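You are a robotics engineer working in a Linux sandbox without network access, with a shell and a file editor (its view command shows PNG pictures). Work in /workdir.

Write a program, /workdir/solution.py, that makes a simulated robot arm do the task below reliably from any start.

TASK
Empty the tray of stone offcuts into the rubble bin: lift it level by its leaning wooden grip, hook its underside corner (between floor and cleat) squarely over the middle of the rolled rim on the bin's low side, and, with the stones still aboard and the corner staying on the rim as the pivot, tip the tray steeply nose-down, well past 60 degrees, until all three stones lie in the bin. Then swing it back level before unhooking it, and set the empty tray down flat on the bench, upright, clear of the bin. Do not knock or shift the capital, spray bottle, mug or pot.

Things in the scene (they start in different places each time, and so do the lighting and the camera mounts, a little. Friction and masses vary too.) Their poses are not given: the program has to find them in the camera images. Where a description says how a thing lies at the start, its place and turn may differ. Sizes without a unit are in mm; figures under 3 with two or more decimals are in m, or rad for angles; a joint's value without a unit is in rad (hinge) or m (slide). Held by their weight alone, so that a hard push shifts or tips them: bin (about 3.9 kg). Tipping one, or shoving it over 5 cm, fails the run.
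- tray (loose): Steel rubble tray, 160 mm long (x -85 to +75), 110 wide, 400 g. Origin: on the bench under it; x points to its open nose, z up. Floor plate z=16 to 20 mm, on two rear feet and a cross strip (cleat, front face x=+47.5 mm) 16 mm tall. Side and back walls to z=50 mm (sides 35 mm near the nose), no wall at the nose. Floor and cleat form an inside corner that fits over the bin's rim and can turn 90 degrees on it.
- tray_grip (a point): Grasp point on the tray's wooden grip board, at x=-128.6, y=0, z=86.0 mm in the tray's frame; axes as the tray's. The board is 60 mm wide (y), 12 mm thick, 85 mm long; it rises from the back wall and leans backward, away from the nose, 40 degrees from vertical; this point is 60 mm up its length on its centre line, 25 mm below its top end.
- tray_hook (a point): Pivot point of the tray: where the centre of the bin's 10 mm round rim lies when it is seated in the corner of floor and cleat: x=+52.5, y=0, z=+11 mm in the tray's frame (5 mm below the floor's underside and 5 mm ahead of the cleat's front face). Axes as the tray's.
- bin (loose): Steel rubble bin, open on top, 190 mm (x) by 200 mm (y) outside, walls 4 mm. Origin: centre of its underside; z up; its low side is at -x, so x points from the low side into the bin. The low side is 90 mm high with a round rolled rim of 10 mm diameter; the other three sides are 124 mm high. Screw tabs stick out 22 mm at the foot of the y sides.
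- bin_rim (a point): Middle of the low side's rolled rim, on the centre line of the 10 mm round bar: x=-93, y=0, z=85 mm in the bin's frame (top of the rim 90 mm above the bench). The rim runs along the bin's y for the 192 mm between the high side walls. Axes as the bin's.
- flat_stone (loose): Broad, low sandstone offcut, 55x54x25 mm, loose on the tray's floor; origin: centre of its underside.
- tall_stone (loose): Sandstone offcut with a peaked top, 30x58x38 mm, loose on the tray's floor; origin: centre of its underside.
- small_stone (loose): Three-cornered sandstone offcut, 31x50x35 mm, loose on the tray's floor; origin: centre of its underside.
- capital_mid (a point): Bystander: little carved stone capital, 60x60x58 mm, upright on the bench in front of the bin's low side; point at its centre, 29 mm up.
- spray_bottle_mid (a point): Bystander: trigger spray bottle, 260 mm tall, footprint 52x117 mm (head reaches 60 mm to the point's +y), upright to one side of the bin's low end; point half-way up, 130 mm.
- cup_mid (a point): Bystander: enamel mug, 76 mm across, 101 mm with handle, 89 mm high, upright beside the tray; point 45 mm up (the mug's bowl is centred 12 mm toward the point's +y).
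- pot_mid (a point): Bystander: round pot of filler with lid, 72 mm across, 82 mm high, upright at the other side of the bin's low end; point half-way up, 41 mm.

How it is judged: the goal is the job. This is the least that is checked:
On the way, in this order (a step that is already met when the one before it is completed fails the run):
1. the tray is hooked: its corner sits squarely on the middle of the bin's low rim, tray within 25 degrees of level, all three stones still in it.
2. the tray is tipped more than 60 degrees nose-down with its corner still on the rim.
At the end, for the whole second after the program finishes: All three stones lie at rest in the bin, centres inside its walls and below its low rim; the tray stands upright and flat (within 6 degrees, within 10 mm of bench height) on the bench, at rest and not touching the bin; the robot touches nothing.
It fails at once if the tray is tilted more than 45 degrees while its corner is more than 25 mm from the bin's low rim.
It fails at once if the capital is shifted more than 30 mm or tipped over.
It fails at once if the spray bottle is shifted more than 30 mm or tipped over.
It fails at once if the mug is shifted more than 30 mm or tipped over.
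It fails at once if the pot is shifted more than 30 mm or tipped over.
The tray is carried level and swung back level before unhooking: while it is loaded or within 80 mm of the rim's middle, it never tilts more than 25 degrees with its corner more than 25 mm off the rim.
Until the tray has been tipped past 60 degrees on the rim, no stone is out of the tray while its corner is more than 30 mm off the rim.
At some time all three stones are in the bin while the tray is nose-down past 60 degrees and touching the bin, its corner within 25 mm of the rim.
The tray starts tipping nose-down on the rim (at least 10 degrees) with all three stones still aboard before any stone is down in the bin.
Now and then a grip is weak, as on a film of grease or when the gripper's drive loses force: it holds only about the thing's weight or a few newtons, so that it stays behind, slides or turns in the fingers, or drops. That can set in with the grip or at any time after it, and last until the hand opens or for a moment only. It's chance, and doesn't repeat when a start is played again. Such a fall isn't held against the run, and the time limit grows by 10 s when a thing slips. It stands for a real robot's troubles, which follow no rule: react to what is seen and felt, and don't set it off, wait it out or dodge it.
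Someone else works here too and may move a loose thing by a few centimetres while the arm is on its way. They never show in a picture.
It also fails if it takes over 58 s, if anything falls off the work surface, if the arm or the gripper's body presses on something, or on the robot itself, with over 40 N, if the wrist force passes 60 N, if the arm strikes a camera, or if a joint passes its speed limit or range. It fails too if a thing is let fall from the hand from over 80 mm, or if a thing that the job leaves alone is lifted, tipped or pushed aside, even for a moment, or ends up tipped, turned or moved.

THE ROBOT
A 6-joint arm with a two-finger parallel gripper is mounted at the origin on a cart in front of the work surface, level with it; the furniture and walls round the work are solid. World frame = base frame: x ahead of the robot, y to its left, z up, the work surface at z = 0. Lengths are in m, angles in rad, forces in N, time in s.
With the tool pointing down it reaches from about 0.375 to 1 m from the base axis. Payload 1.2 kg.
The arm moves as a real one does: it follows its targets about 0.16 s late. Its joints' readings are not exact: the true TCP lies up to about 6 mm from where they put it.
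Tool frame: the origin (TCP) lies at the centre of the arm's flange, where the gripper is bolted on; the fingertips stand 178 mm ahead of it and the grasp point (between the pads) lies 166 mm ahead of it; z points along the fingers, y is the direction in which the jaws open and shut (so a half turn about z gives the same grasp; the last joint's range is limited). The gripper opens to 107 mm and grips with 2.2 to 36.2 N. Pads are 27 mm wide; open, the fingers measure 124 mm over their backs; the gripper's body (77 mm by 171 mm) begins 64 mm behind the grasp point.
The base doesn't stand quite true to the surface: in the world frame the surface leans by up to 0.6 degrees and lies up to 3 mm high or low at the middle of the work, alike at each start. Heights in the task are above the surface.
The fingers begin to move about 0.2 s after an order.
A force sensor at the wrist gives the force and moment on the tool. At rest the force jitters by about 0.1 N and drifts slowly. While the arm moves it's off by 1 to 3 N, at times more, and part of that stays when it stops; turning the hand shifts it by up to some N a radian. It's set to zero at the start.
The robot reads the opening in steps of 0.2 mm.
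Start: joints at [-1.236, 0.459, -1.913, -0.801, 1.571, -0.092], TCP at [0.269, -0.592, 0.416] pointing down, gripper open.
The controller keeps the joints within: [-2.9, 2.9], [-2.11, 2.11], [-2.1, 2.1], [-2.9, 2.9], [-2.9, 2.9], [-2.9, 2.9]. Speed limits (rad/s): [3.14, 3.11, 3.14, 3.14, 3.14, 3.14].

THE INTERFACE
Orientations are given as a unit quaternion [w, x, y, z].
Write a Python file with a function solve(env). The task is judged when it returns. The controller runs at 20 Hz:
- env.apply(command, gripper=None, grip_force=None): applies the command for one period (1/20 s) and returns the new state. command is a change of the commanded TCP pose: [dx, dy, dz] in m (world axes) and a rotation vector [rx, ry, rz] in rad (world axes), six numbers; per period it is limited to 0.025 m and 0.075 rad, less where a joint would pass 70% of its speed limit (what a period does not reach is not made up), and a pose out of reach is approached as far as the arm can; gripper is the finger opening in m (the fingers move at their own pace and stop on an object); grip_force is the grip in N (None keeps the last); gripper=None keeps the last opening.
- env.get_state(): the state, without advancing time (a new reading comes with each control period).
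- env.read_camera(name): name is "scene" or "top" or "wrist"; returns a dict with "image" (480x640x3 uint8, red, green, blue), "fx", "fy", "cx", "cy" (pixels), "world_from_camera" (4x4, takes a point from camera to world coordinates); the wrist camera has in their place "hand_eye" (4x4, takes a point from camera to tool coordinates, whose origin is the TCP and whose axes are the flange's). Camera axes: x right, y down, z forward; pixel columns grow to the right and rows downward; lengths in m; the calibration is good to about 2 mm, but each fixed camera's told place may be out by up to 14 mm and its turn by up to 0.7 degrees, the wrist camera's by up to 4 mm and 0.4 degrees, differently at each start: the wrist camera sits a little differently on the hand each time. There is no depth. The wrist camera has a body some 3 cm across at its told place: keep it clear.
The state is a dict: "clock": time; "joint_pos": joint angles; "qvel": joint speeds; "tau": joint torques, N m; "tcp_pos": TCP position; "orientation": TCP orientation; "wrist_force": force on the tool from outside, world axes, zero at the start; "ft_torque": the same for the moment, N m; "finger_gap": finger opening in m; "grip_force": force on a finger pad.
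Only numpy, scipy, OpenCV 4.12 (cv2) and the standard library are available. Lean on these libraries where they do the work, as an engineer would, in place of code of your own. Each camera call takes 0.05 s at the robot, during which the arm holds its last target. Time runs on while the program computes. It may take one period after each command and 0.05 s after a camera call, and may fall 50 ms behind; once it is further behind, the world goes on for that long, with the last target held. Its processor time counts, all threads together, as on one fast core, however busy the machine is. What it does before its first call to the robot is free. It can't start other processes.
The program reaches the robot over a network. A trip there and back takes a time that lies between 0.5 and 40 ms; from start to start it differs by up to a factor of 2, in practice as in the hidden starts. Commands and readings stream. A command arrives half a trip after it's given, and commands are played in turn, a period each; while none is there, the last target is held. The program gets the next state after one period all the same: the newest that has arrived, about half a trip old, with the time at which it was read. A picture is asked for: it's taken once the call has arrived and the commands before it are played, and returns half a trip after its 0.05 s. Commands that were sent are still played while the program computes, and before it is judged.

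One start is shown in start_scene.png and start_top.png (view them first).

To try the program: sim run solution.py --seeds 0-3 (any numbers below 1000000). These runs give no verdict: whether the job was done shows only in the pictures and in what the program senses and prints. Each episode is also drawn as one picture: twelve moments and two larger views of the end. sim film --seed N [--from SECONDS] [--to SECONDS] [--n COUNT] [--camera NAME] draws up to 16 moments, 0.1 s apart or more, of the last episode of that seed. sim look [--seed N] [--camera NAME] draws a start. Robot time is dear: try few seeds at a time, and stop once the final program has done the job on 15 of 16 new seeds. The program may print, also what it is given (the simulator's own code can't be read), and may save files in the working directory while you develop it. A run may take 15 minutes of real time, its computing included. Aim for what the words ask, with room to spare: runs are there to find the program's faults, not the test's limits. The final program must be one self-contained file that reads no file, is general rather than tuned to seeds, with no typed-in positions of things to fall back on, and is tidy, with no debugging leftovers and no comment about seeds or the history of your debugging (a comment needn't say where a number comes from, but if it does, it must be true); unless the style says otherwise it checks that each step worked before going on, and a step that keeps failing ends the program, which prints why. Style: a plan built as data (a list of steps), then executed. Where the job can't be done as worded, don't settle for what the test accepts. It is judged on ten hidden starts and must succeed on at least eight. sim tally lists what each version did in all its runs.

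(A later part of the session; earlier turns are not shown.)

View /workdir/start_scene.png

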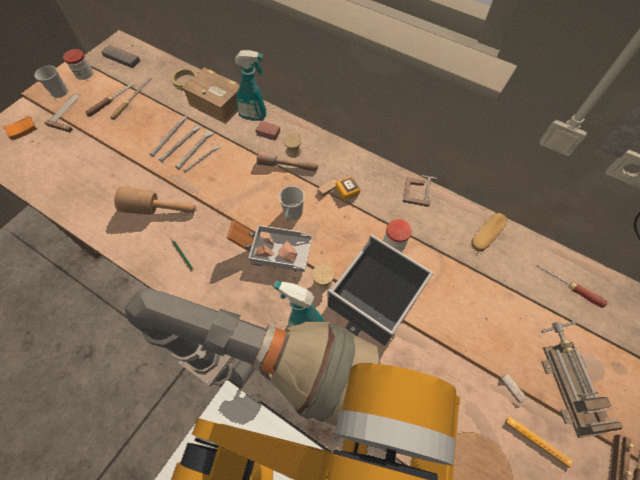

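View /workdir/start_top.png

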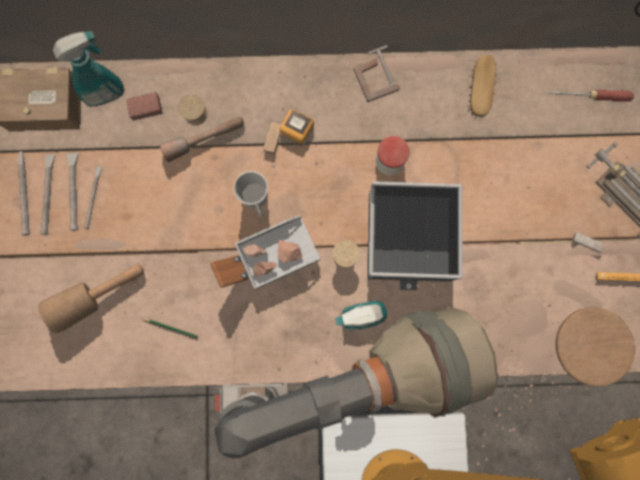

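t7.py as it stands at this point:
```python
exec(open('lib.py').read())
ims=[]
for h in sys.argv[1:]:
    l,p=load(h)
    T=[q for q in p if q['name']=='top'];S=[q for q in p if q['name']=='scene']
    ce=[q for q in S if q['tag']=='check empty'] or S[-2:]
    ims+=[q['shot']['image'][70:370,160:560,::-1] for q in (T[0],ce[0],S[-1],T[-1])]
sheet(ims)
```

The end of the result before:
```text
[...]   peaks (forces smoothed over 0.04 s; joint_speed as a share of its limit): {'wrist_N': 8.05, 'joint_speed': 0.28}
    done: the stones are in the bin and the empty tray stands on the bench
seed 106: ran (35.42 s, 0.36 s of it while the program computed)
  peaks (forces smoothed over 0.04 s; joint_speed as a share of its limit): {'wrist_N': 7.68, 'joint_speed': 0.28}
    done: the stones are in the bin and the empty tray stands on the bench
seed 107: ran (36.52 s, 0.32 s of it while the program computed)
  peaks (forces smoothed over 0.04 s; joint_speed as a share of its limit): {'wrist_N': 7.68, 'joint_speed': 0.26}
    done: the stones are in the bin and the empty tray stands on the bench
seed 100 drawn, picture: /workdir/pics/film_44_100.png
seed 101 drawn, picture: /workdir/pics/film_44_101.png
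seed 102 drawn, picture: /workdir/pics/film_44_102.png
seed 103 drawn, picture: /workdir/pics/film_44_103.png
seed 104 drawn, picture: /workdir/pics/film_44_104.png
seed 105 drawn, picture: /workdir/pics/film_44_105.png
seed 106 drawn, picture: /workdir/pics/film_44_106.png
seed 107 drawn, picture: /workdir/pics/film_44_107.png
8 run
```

```bash
cd /workdir; sim run solution.py --seeds 108-115 | grep -v -e printed -e drawn; sim film --seed 102 --from 14 --to 28 --n 12
```

View /workdir/pics/film_44_102.png

```text
seed 108: ran (35.41 s, 0.37 s of it while the program computed)
  peaks (forces smoothed over 0.04 s; joint_speed as a share of its limit): {'wrist_N': 9.03, 'joint_speed': 0.26}
    done: the stones are in the bin and the empty tray stands on the bench
seed 109: ran (35.13 s, 0.36 s of it while the program computed)
  peaks (forces smoothed over 0.04 s; joint_speed as a share of its limit): {'wrist_N': 8.65, 'joint_speed': 0.26}
    done: the stones are in the bin and the empty tray stands on the bench
seed 110: ran (39.84 s, 0.35 s of it while the program computed)
  peaks (forces smoothed over 0.04 s; joint_speed as a share of its limit): {'wrist_N': 8.99, 'joint_speed': 0.3}
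    13.8 s, carry to rim: the board has moved in the fingers
    done: the stones are in the bin and the empty tray stands on the bench
seed 111: ran (35.91 s, 0.35 s of it while the program computed)
  peaks (forces smoothed over 0.04 s; joint_speed as a share of its limit): {'wrist_N': 8.33, 'joint_speed': 0.26}
    done: the stones are in the bin and the empty tray stands on the bench
seed 112: ran (35.38 s, 0.33 s of it while the program computed)
  peaks (forces smoothed over 0.04 s; joint_speed as a share of its limit): {'wrist_N': 8.33, 'joint_speed': 0.27}
    done: the stones are in the bin and the empty tray stands on the bench
seed 113: ran (37.5 s, 0.33 s of it while the program computed)
  peaks (forces smoothed over 0.04 s; joint_speed as a share of its limit): {'wrist_N': 7.14, 'joint_speed': 0.31}
    done: the stones are in the bin and the empty tray stands on the bench
seed 114: ran (49.85 s, 0.42 s of it while the program computed)
  peaks (forces smoothed over 0.04 s; joint_speed as a share of its limit): {'wrist_N': 8.3, 'joint_speed': 0.29}
    10.3 s, lift: the grip has given way
    13.8 s, check result: the tray has yet to be emptied
    done: the stones are in the bin and the empty tray stands on the bench
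seed 115: ran (33.82 s, 0.35 s of it while the program computed)
  peaks (forces smoothed over 0.04 s; joint_speed as a share of its limit): {'wrist_N': 7.46, 'joint_speed': 0.26}
    done: the stones are in the bin and the empty tray stands on the bench
8 run
picture: /workdir/pics/part_3_102.png
```

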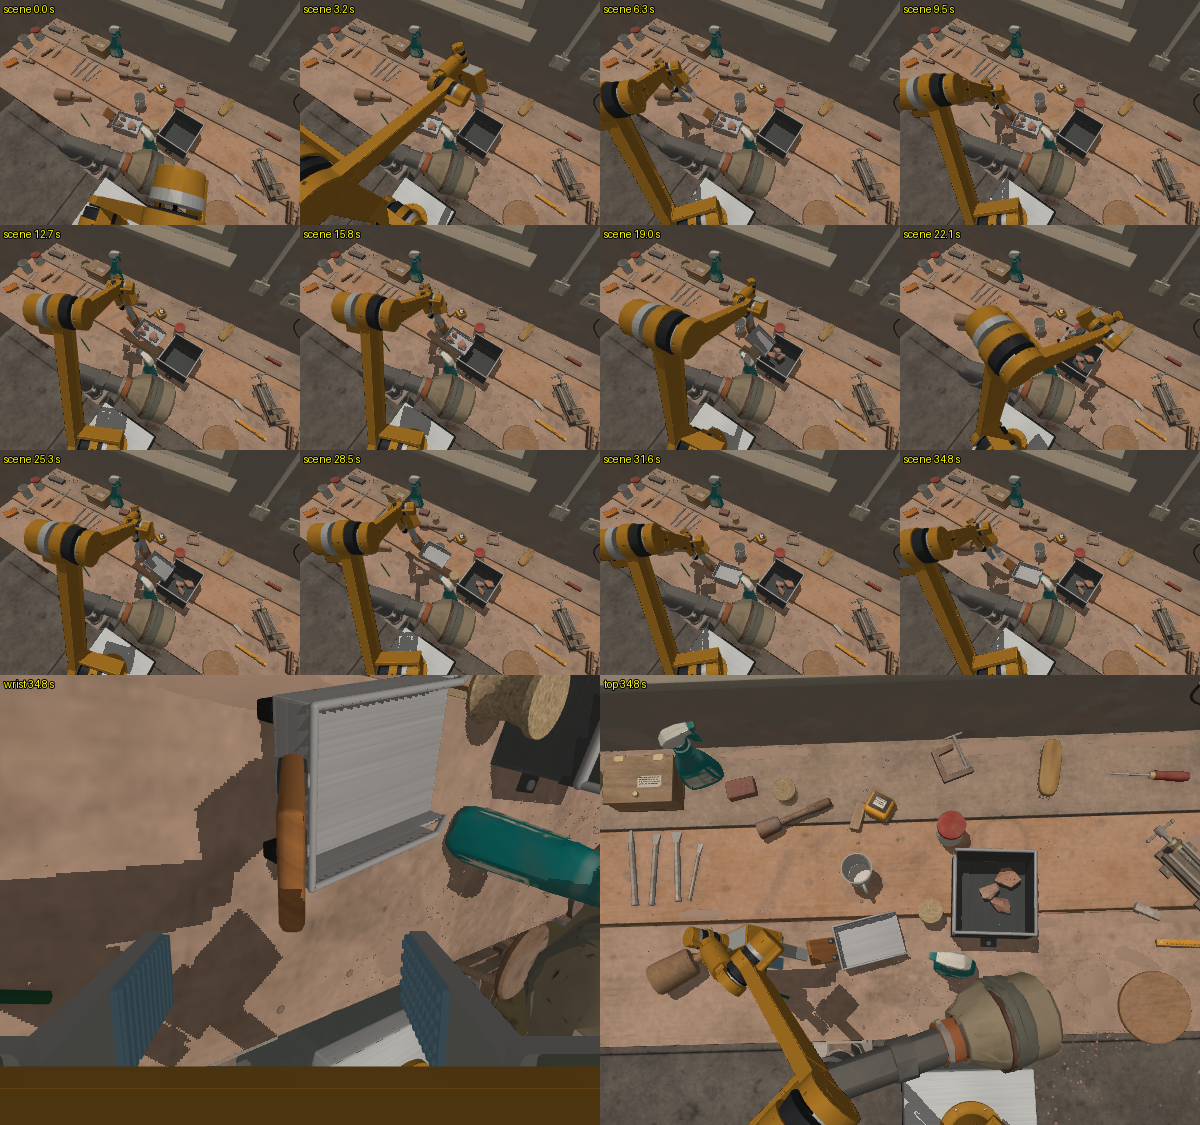

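```bash
cd /workdir; python3 - <<'E'
import cv2,numpy as np,glob
ims=[];ds=[]
for s in range(100,116):
    f=cv2.imread(sorted(glob.glob(f'pics/film_*_{s}.png'))[-1])
    t=f[760:1040,740:1160].copy();cv2.putText(t,str(s),(5,20),0,.7,(0,255,255),2);ims.append(t)
    a=f[0:225,0:300].astype(int);b=f[450:675,900:1200].astype(int)
    ch=lambda x:np.log((x[...,2]+10)/(x[...,0]+10))
    d=np.clip(np.abs(ch(a)-ch(b))*900,0,255).astype(np.uint8)
    o=(a*.6).astype(np.uint8);o[...,1]=np.maximum(o[...,1],d)
    o=cv2.resize(o[70:175,95:235],None,fx=3,fy=3,interpolation=cv2.INTER_CUBIC);cv2.putText(o,str(s),(5,20),0,.7,(0,255,255),2);ds.append(o)
for n,I in(('m.png',ims),('m2.png',ds)): cv2.imwrite(n,np.vstack([np.hstack(I[i:i+4]) for i in range(0,16,4)]))
E
sim film --seed 114 --from 9.6 --to 12.6 --n 12; sim film --seed 110 --from 12.5 --to 22 --n 12; ls -t pics | head -2
```

View /workdir/m.png

View /workdir/m2.png

```text
picture: /workdir/pics/part_4_114.png
picture: /workdir/pics/part_5_110.png
part_5_110.png
part_4_114.png
```

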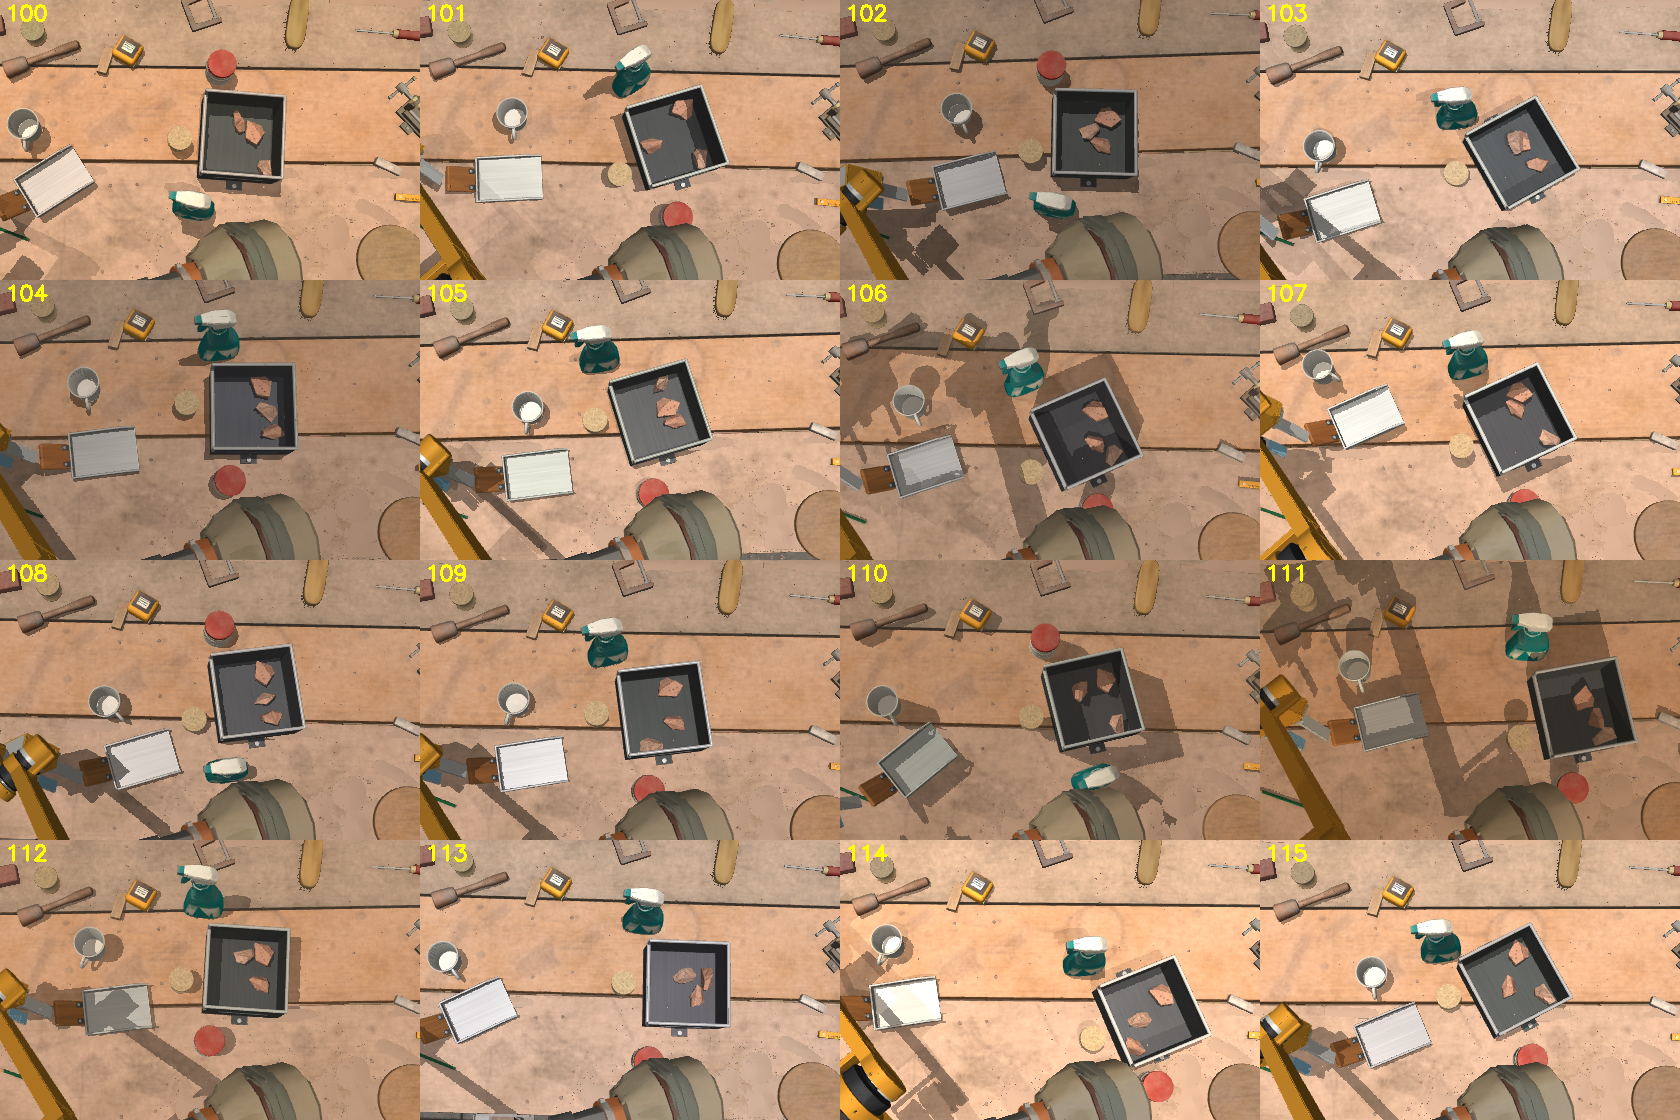

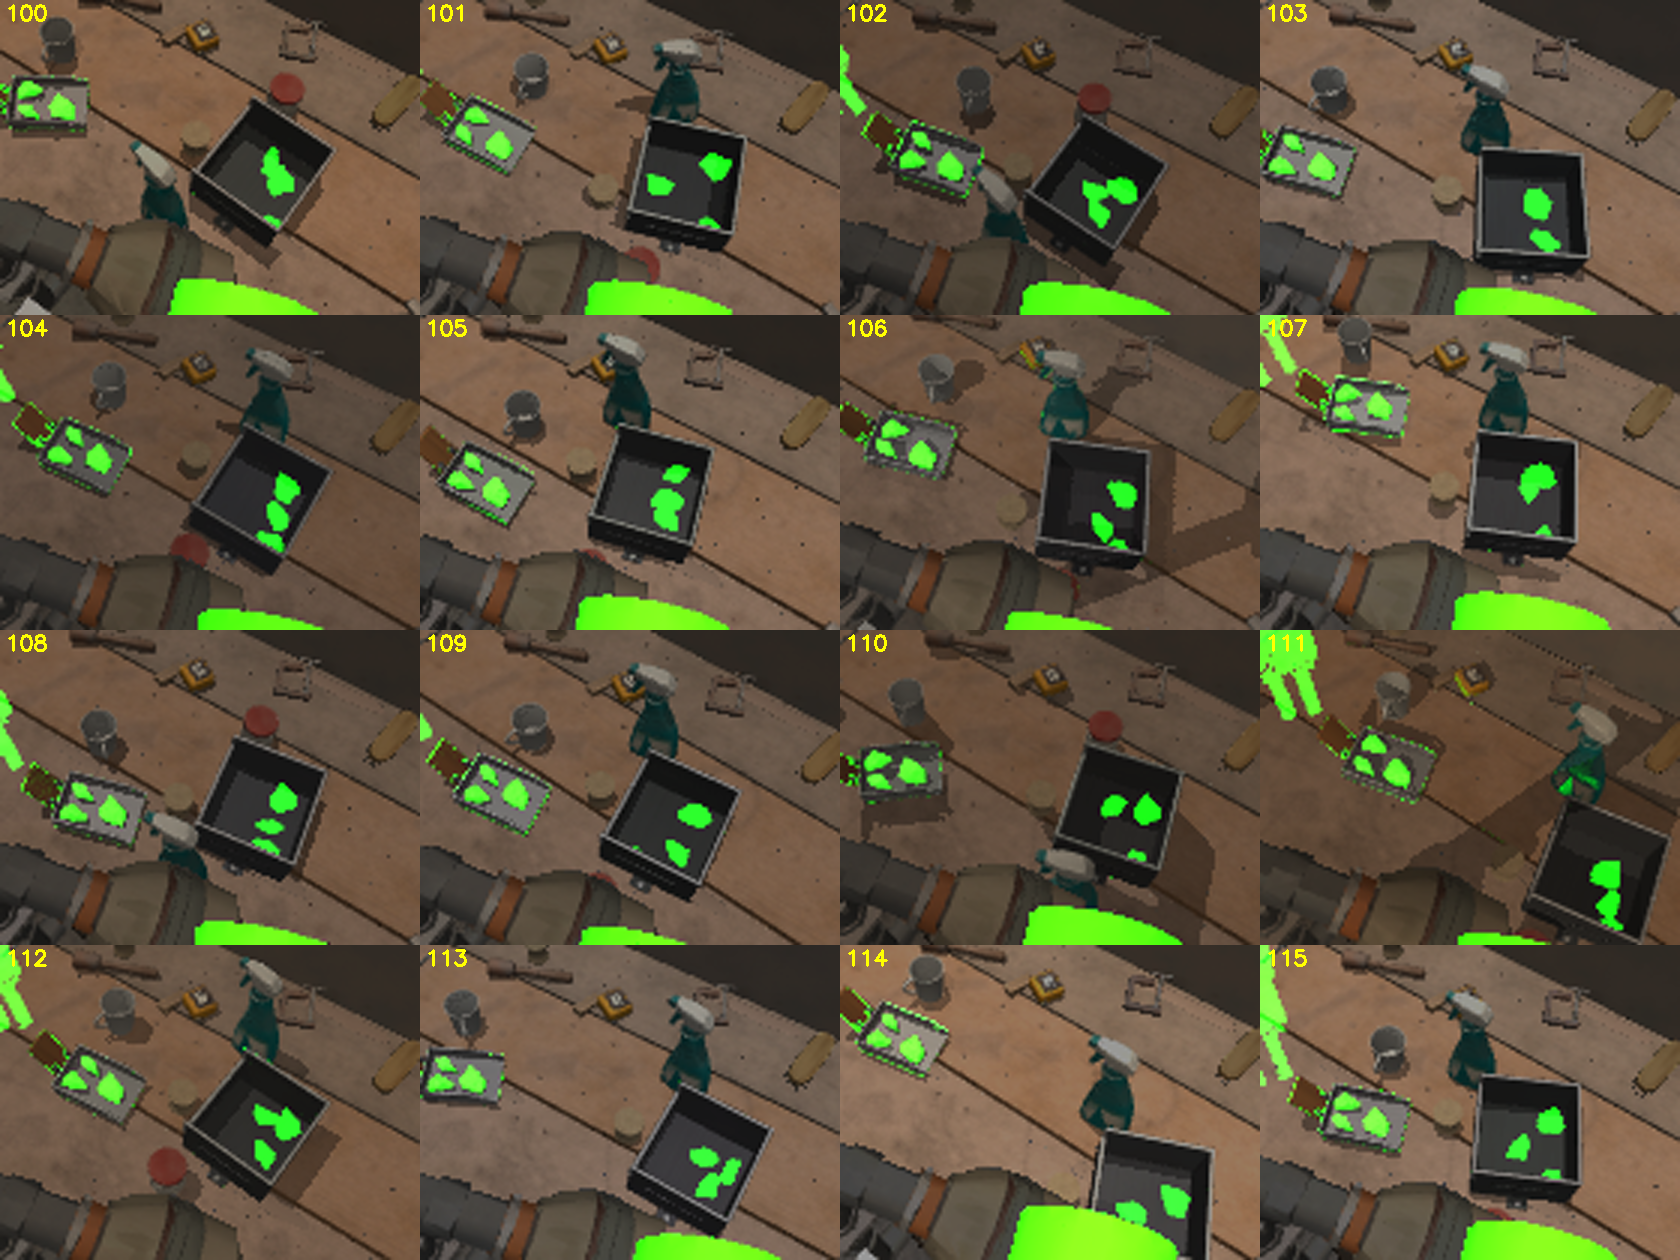

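```bash
cd /workdir; python3 - <<'E'
import cv2,numpy as np,glob
z=lambda x:cv2.resize(x,(560,560),interpolation=cv2.INTER_CUBIC)
f=cv2.imread(glob.glob('pics/film_*_103.png')[0]);g=cv2.imread(glob.glob('pics/film_*_111.png')[0])
cv2.imwrite('m.png',np.hstack([z(f[850:970,940:1060]),z(g[85:145,175:235]),z(g[535:595,1075:1135])]))
E
```

View /workdir/m.png

View /workdir/pics/part_4_114.png

View /workdir/pics/part_5_110.png

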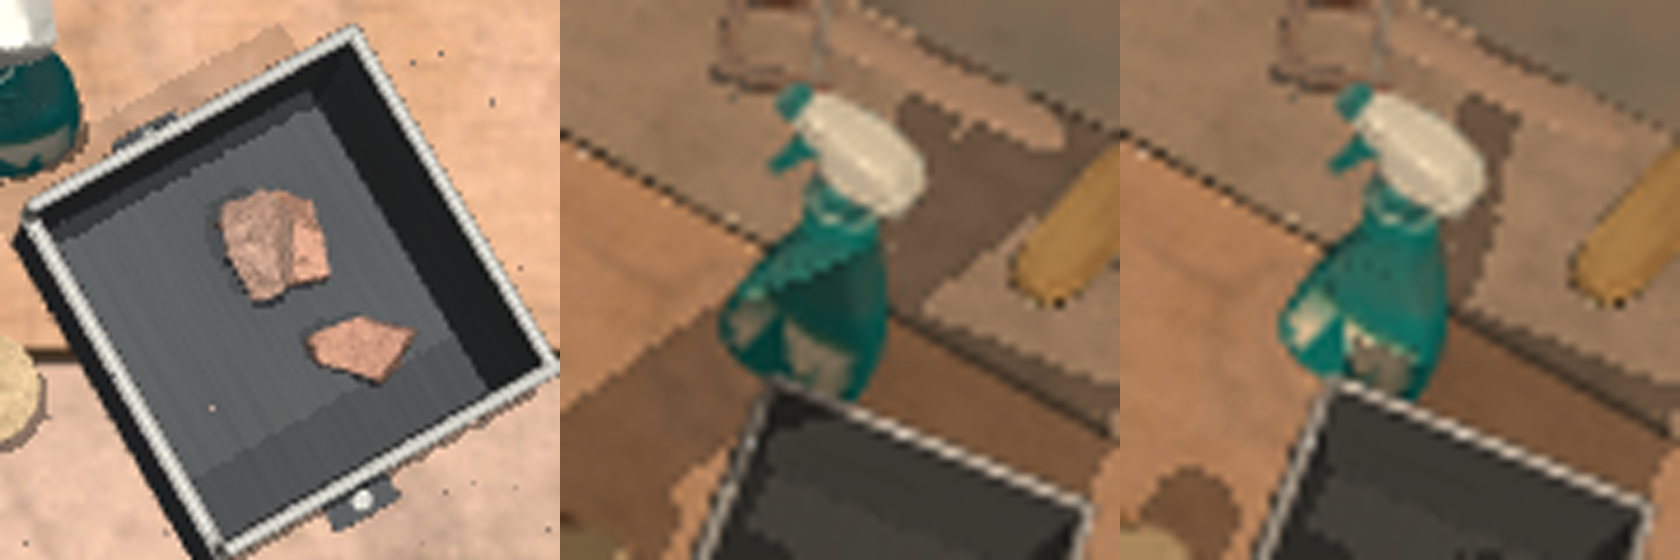

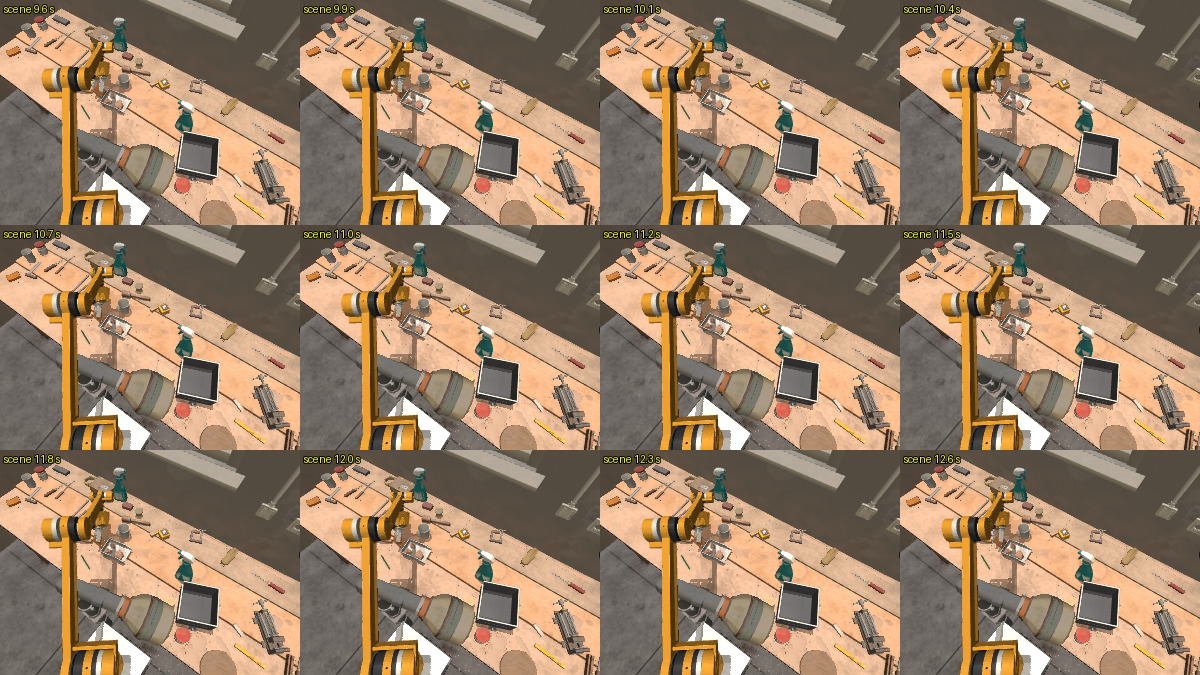

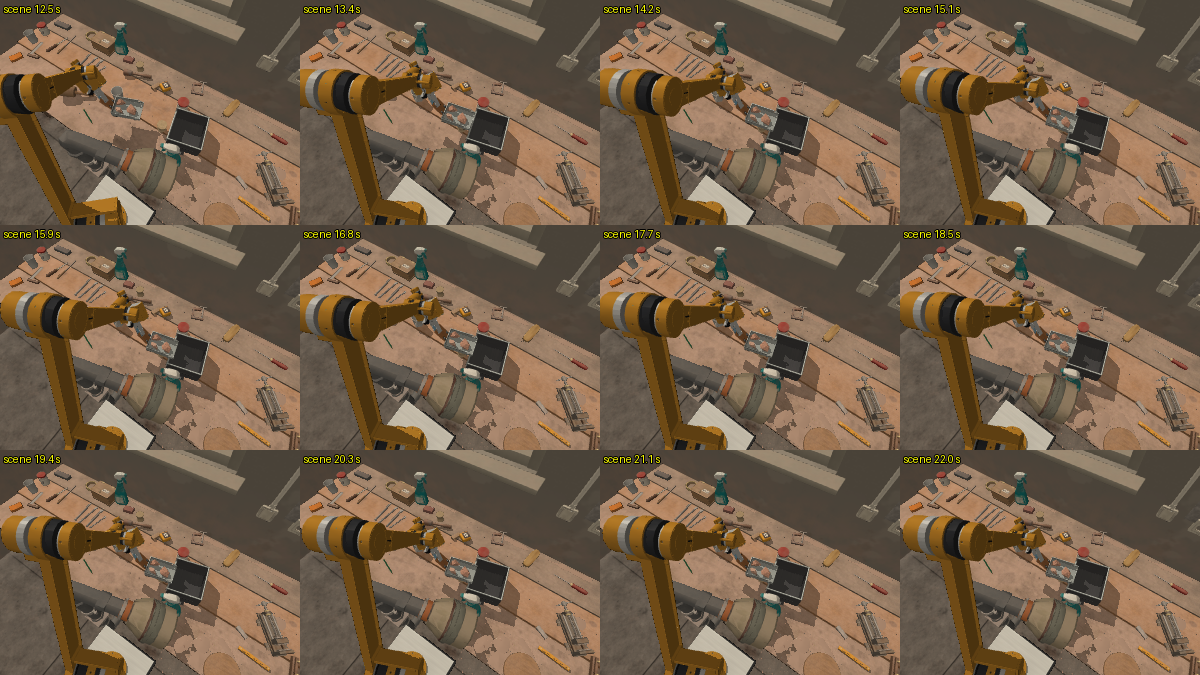

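```bash
cd /workdir; md5sum solution.py; grep -n -i -E "seed|pickle|open\(|debug" solution.py; sim tally | tail -8
```

```text
aa7250f188fe66ab29d4a403d3cf0bd3  solution.py
version 9, f_7.py: 1 runs, on seeds 7; peak wrist force 10 N, highest fall 40 mm, largest shift of a thing to be left alone 0 mm
version 10, f_9.py: 1 runs, on seeds 9; peak wrist force 40 N, highest fall 68 mm, largest shift of a thing to be left alone 0 mm
version 11, f_8.py: 1 runs, on seeds 8; peak wrist force 11 N, highest fall 64 mm, largest shift of a thing to be left alone 30 mm
version 12, f_18.py: 1 runs, on seeds 18; peak wrist force 7 N, highest fall 40 mm, largest shift of a thing to be left alone 81 mm
version 13, f_17.py: 1 runs, on seeds 17; peak wrist force 8 N, highest fall 38 mm, largest shift of a thing to be left alone 0 mm
version 14, f_19.py: 1 runs, on seeds 19; peak wrist force 8 N, highest fall 39 mm, largest shift of a thing to be left alone 0 mm
version 15, f_16.py: 1 runs, on seeds 16; peak wrist force 10 N, highest fall 45 mm, largest shift of a thing to be left alone 0 mm
version 16, solution.py as it stands: 16 runs, on seeds 100-115; peak wrist force 9 N, highest fall 52 mm, largest shift of a thing to be left alone 0 mm
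```

```bash
cd /workdir; sim tally; python3 t7.py 51cd1b f5101b
```

View /workdir/m.png

```text
versions 1-4: 4 runs
version 5, grab.py: 16 runs, on seeds 11-26; peak wrist force 0 N, highest fall 0 mm, largest shift of a thing to be left alone 0 mm
version 6, devv.py: 2 runs, on seeds 1-2; peak wrist force 8 N, highest fall 42 mm, largest shift of a thing to be left alone 0 mm
version 7, dev.py: 6 runs, on seeds 3,5,13-15,22; peak wrist force 11 N, highest fall 52 mm, largest shift of a thing to be left alone 0 mm
version 8, f_10.py: 1 runs, on seeds 10; peak wrist force 7 N, highest fall 40 mm, largest shift of a thing to be left alone 5 mm
version 9, f_7.py: 1 runs, on seeds 7; peak wrist force 10 N, highest fall 40 mm, largest shift of a thing to be left alone 0 mm
version 10, f_9.py: 1 runs, on seeds 9; peak wrist force 40 N, highest fall 68 mm, largest shift of a thing to be left alone 0 mm
version 11, f_8.py: 1 runs, on seeds 8; peak wrist force 11 N, highest fall 64 mm, largest shift of a thing to be left alone 30 mm
version 12, f_18.py: 1 runs, on seeds 18; peak wrist force 7 N, highest fall 40 mm, largest shift of a thing to be left alone 81 mm
version 13, f_17.py: 1 runs, on seeds 17; peak wrist force 8 N, highest fall 38 mm, largest shift of a thing to be left alone 0 mm
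version 14, f_19.py: 1 runs, on seeds 19; peak wrist force 8 N, highest fall 39 mm, largest shift of a thing to be left alone 0 mm
version 15, f_16.py: 1 runs, on seeds 16; peak wrist force 10 N, highest fall 45 mm, largest shift of a thing to be left alone 0 mm
version 16, solution.py as it stands: 16 runs, on seeds 100-115; peak wrist force 9 N, highest fall 52 mm, largest shift of a thing to be left alone 0 mm
```

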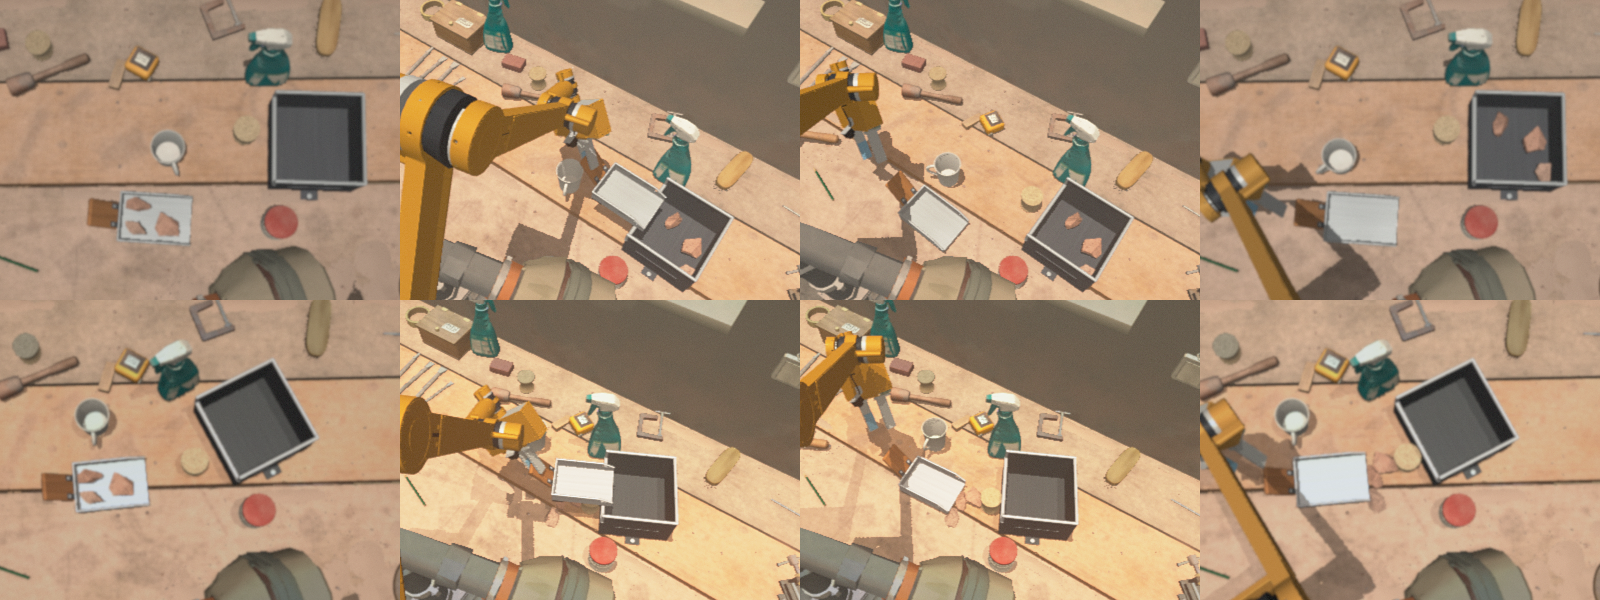

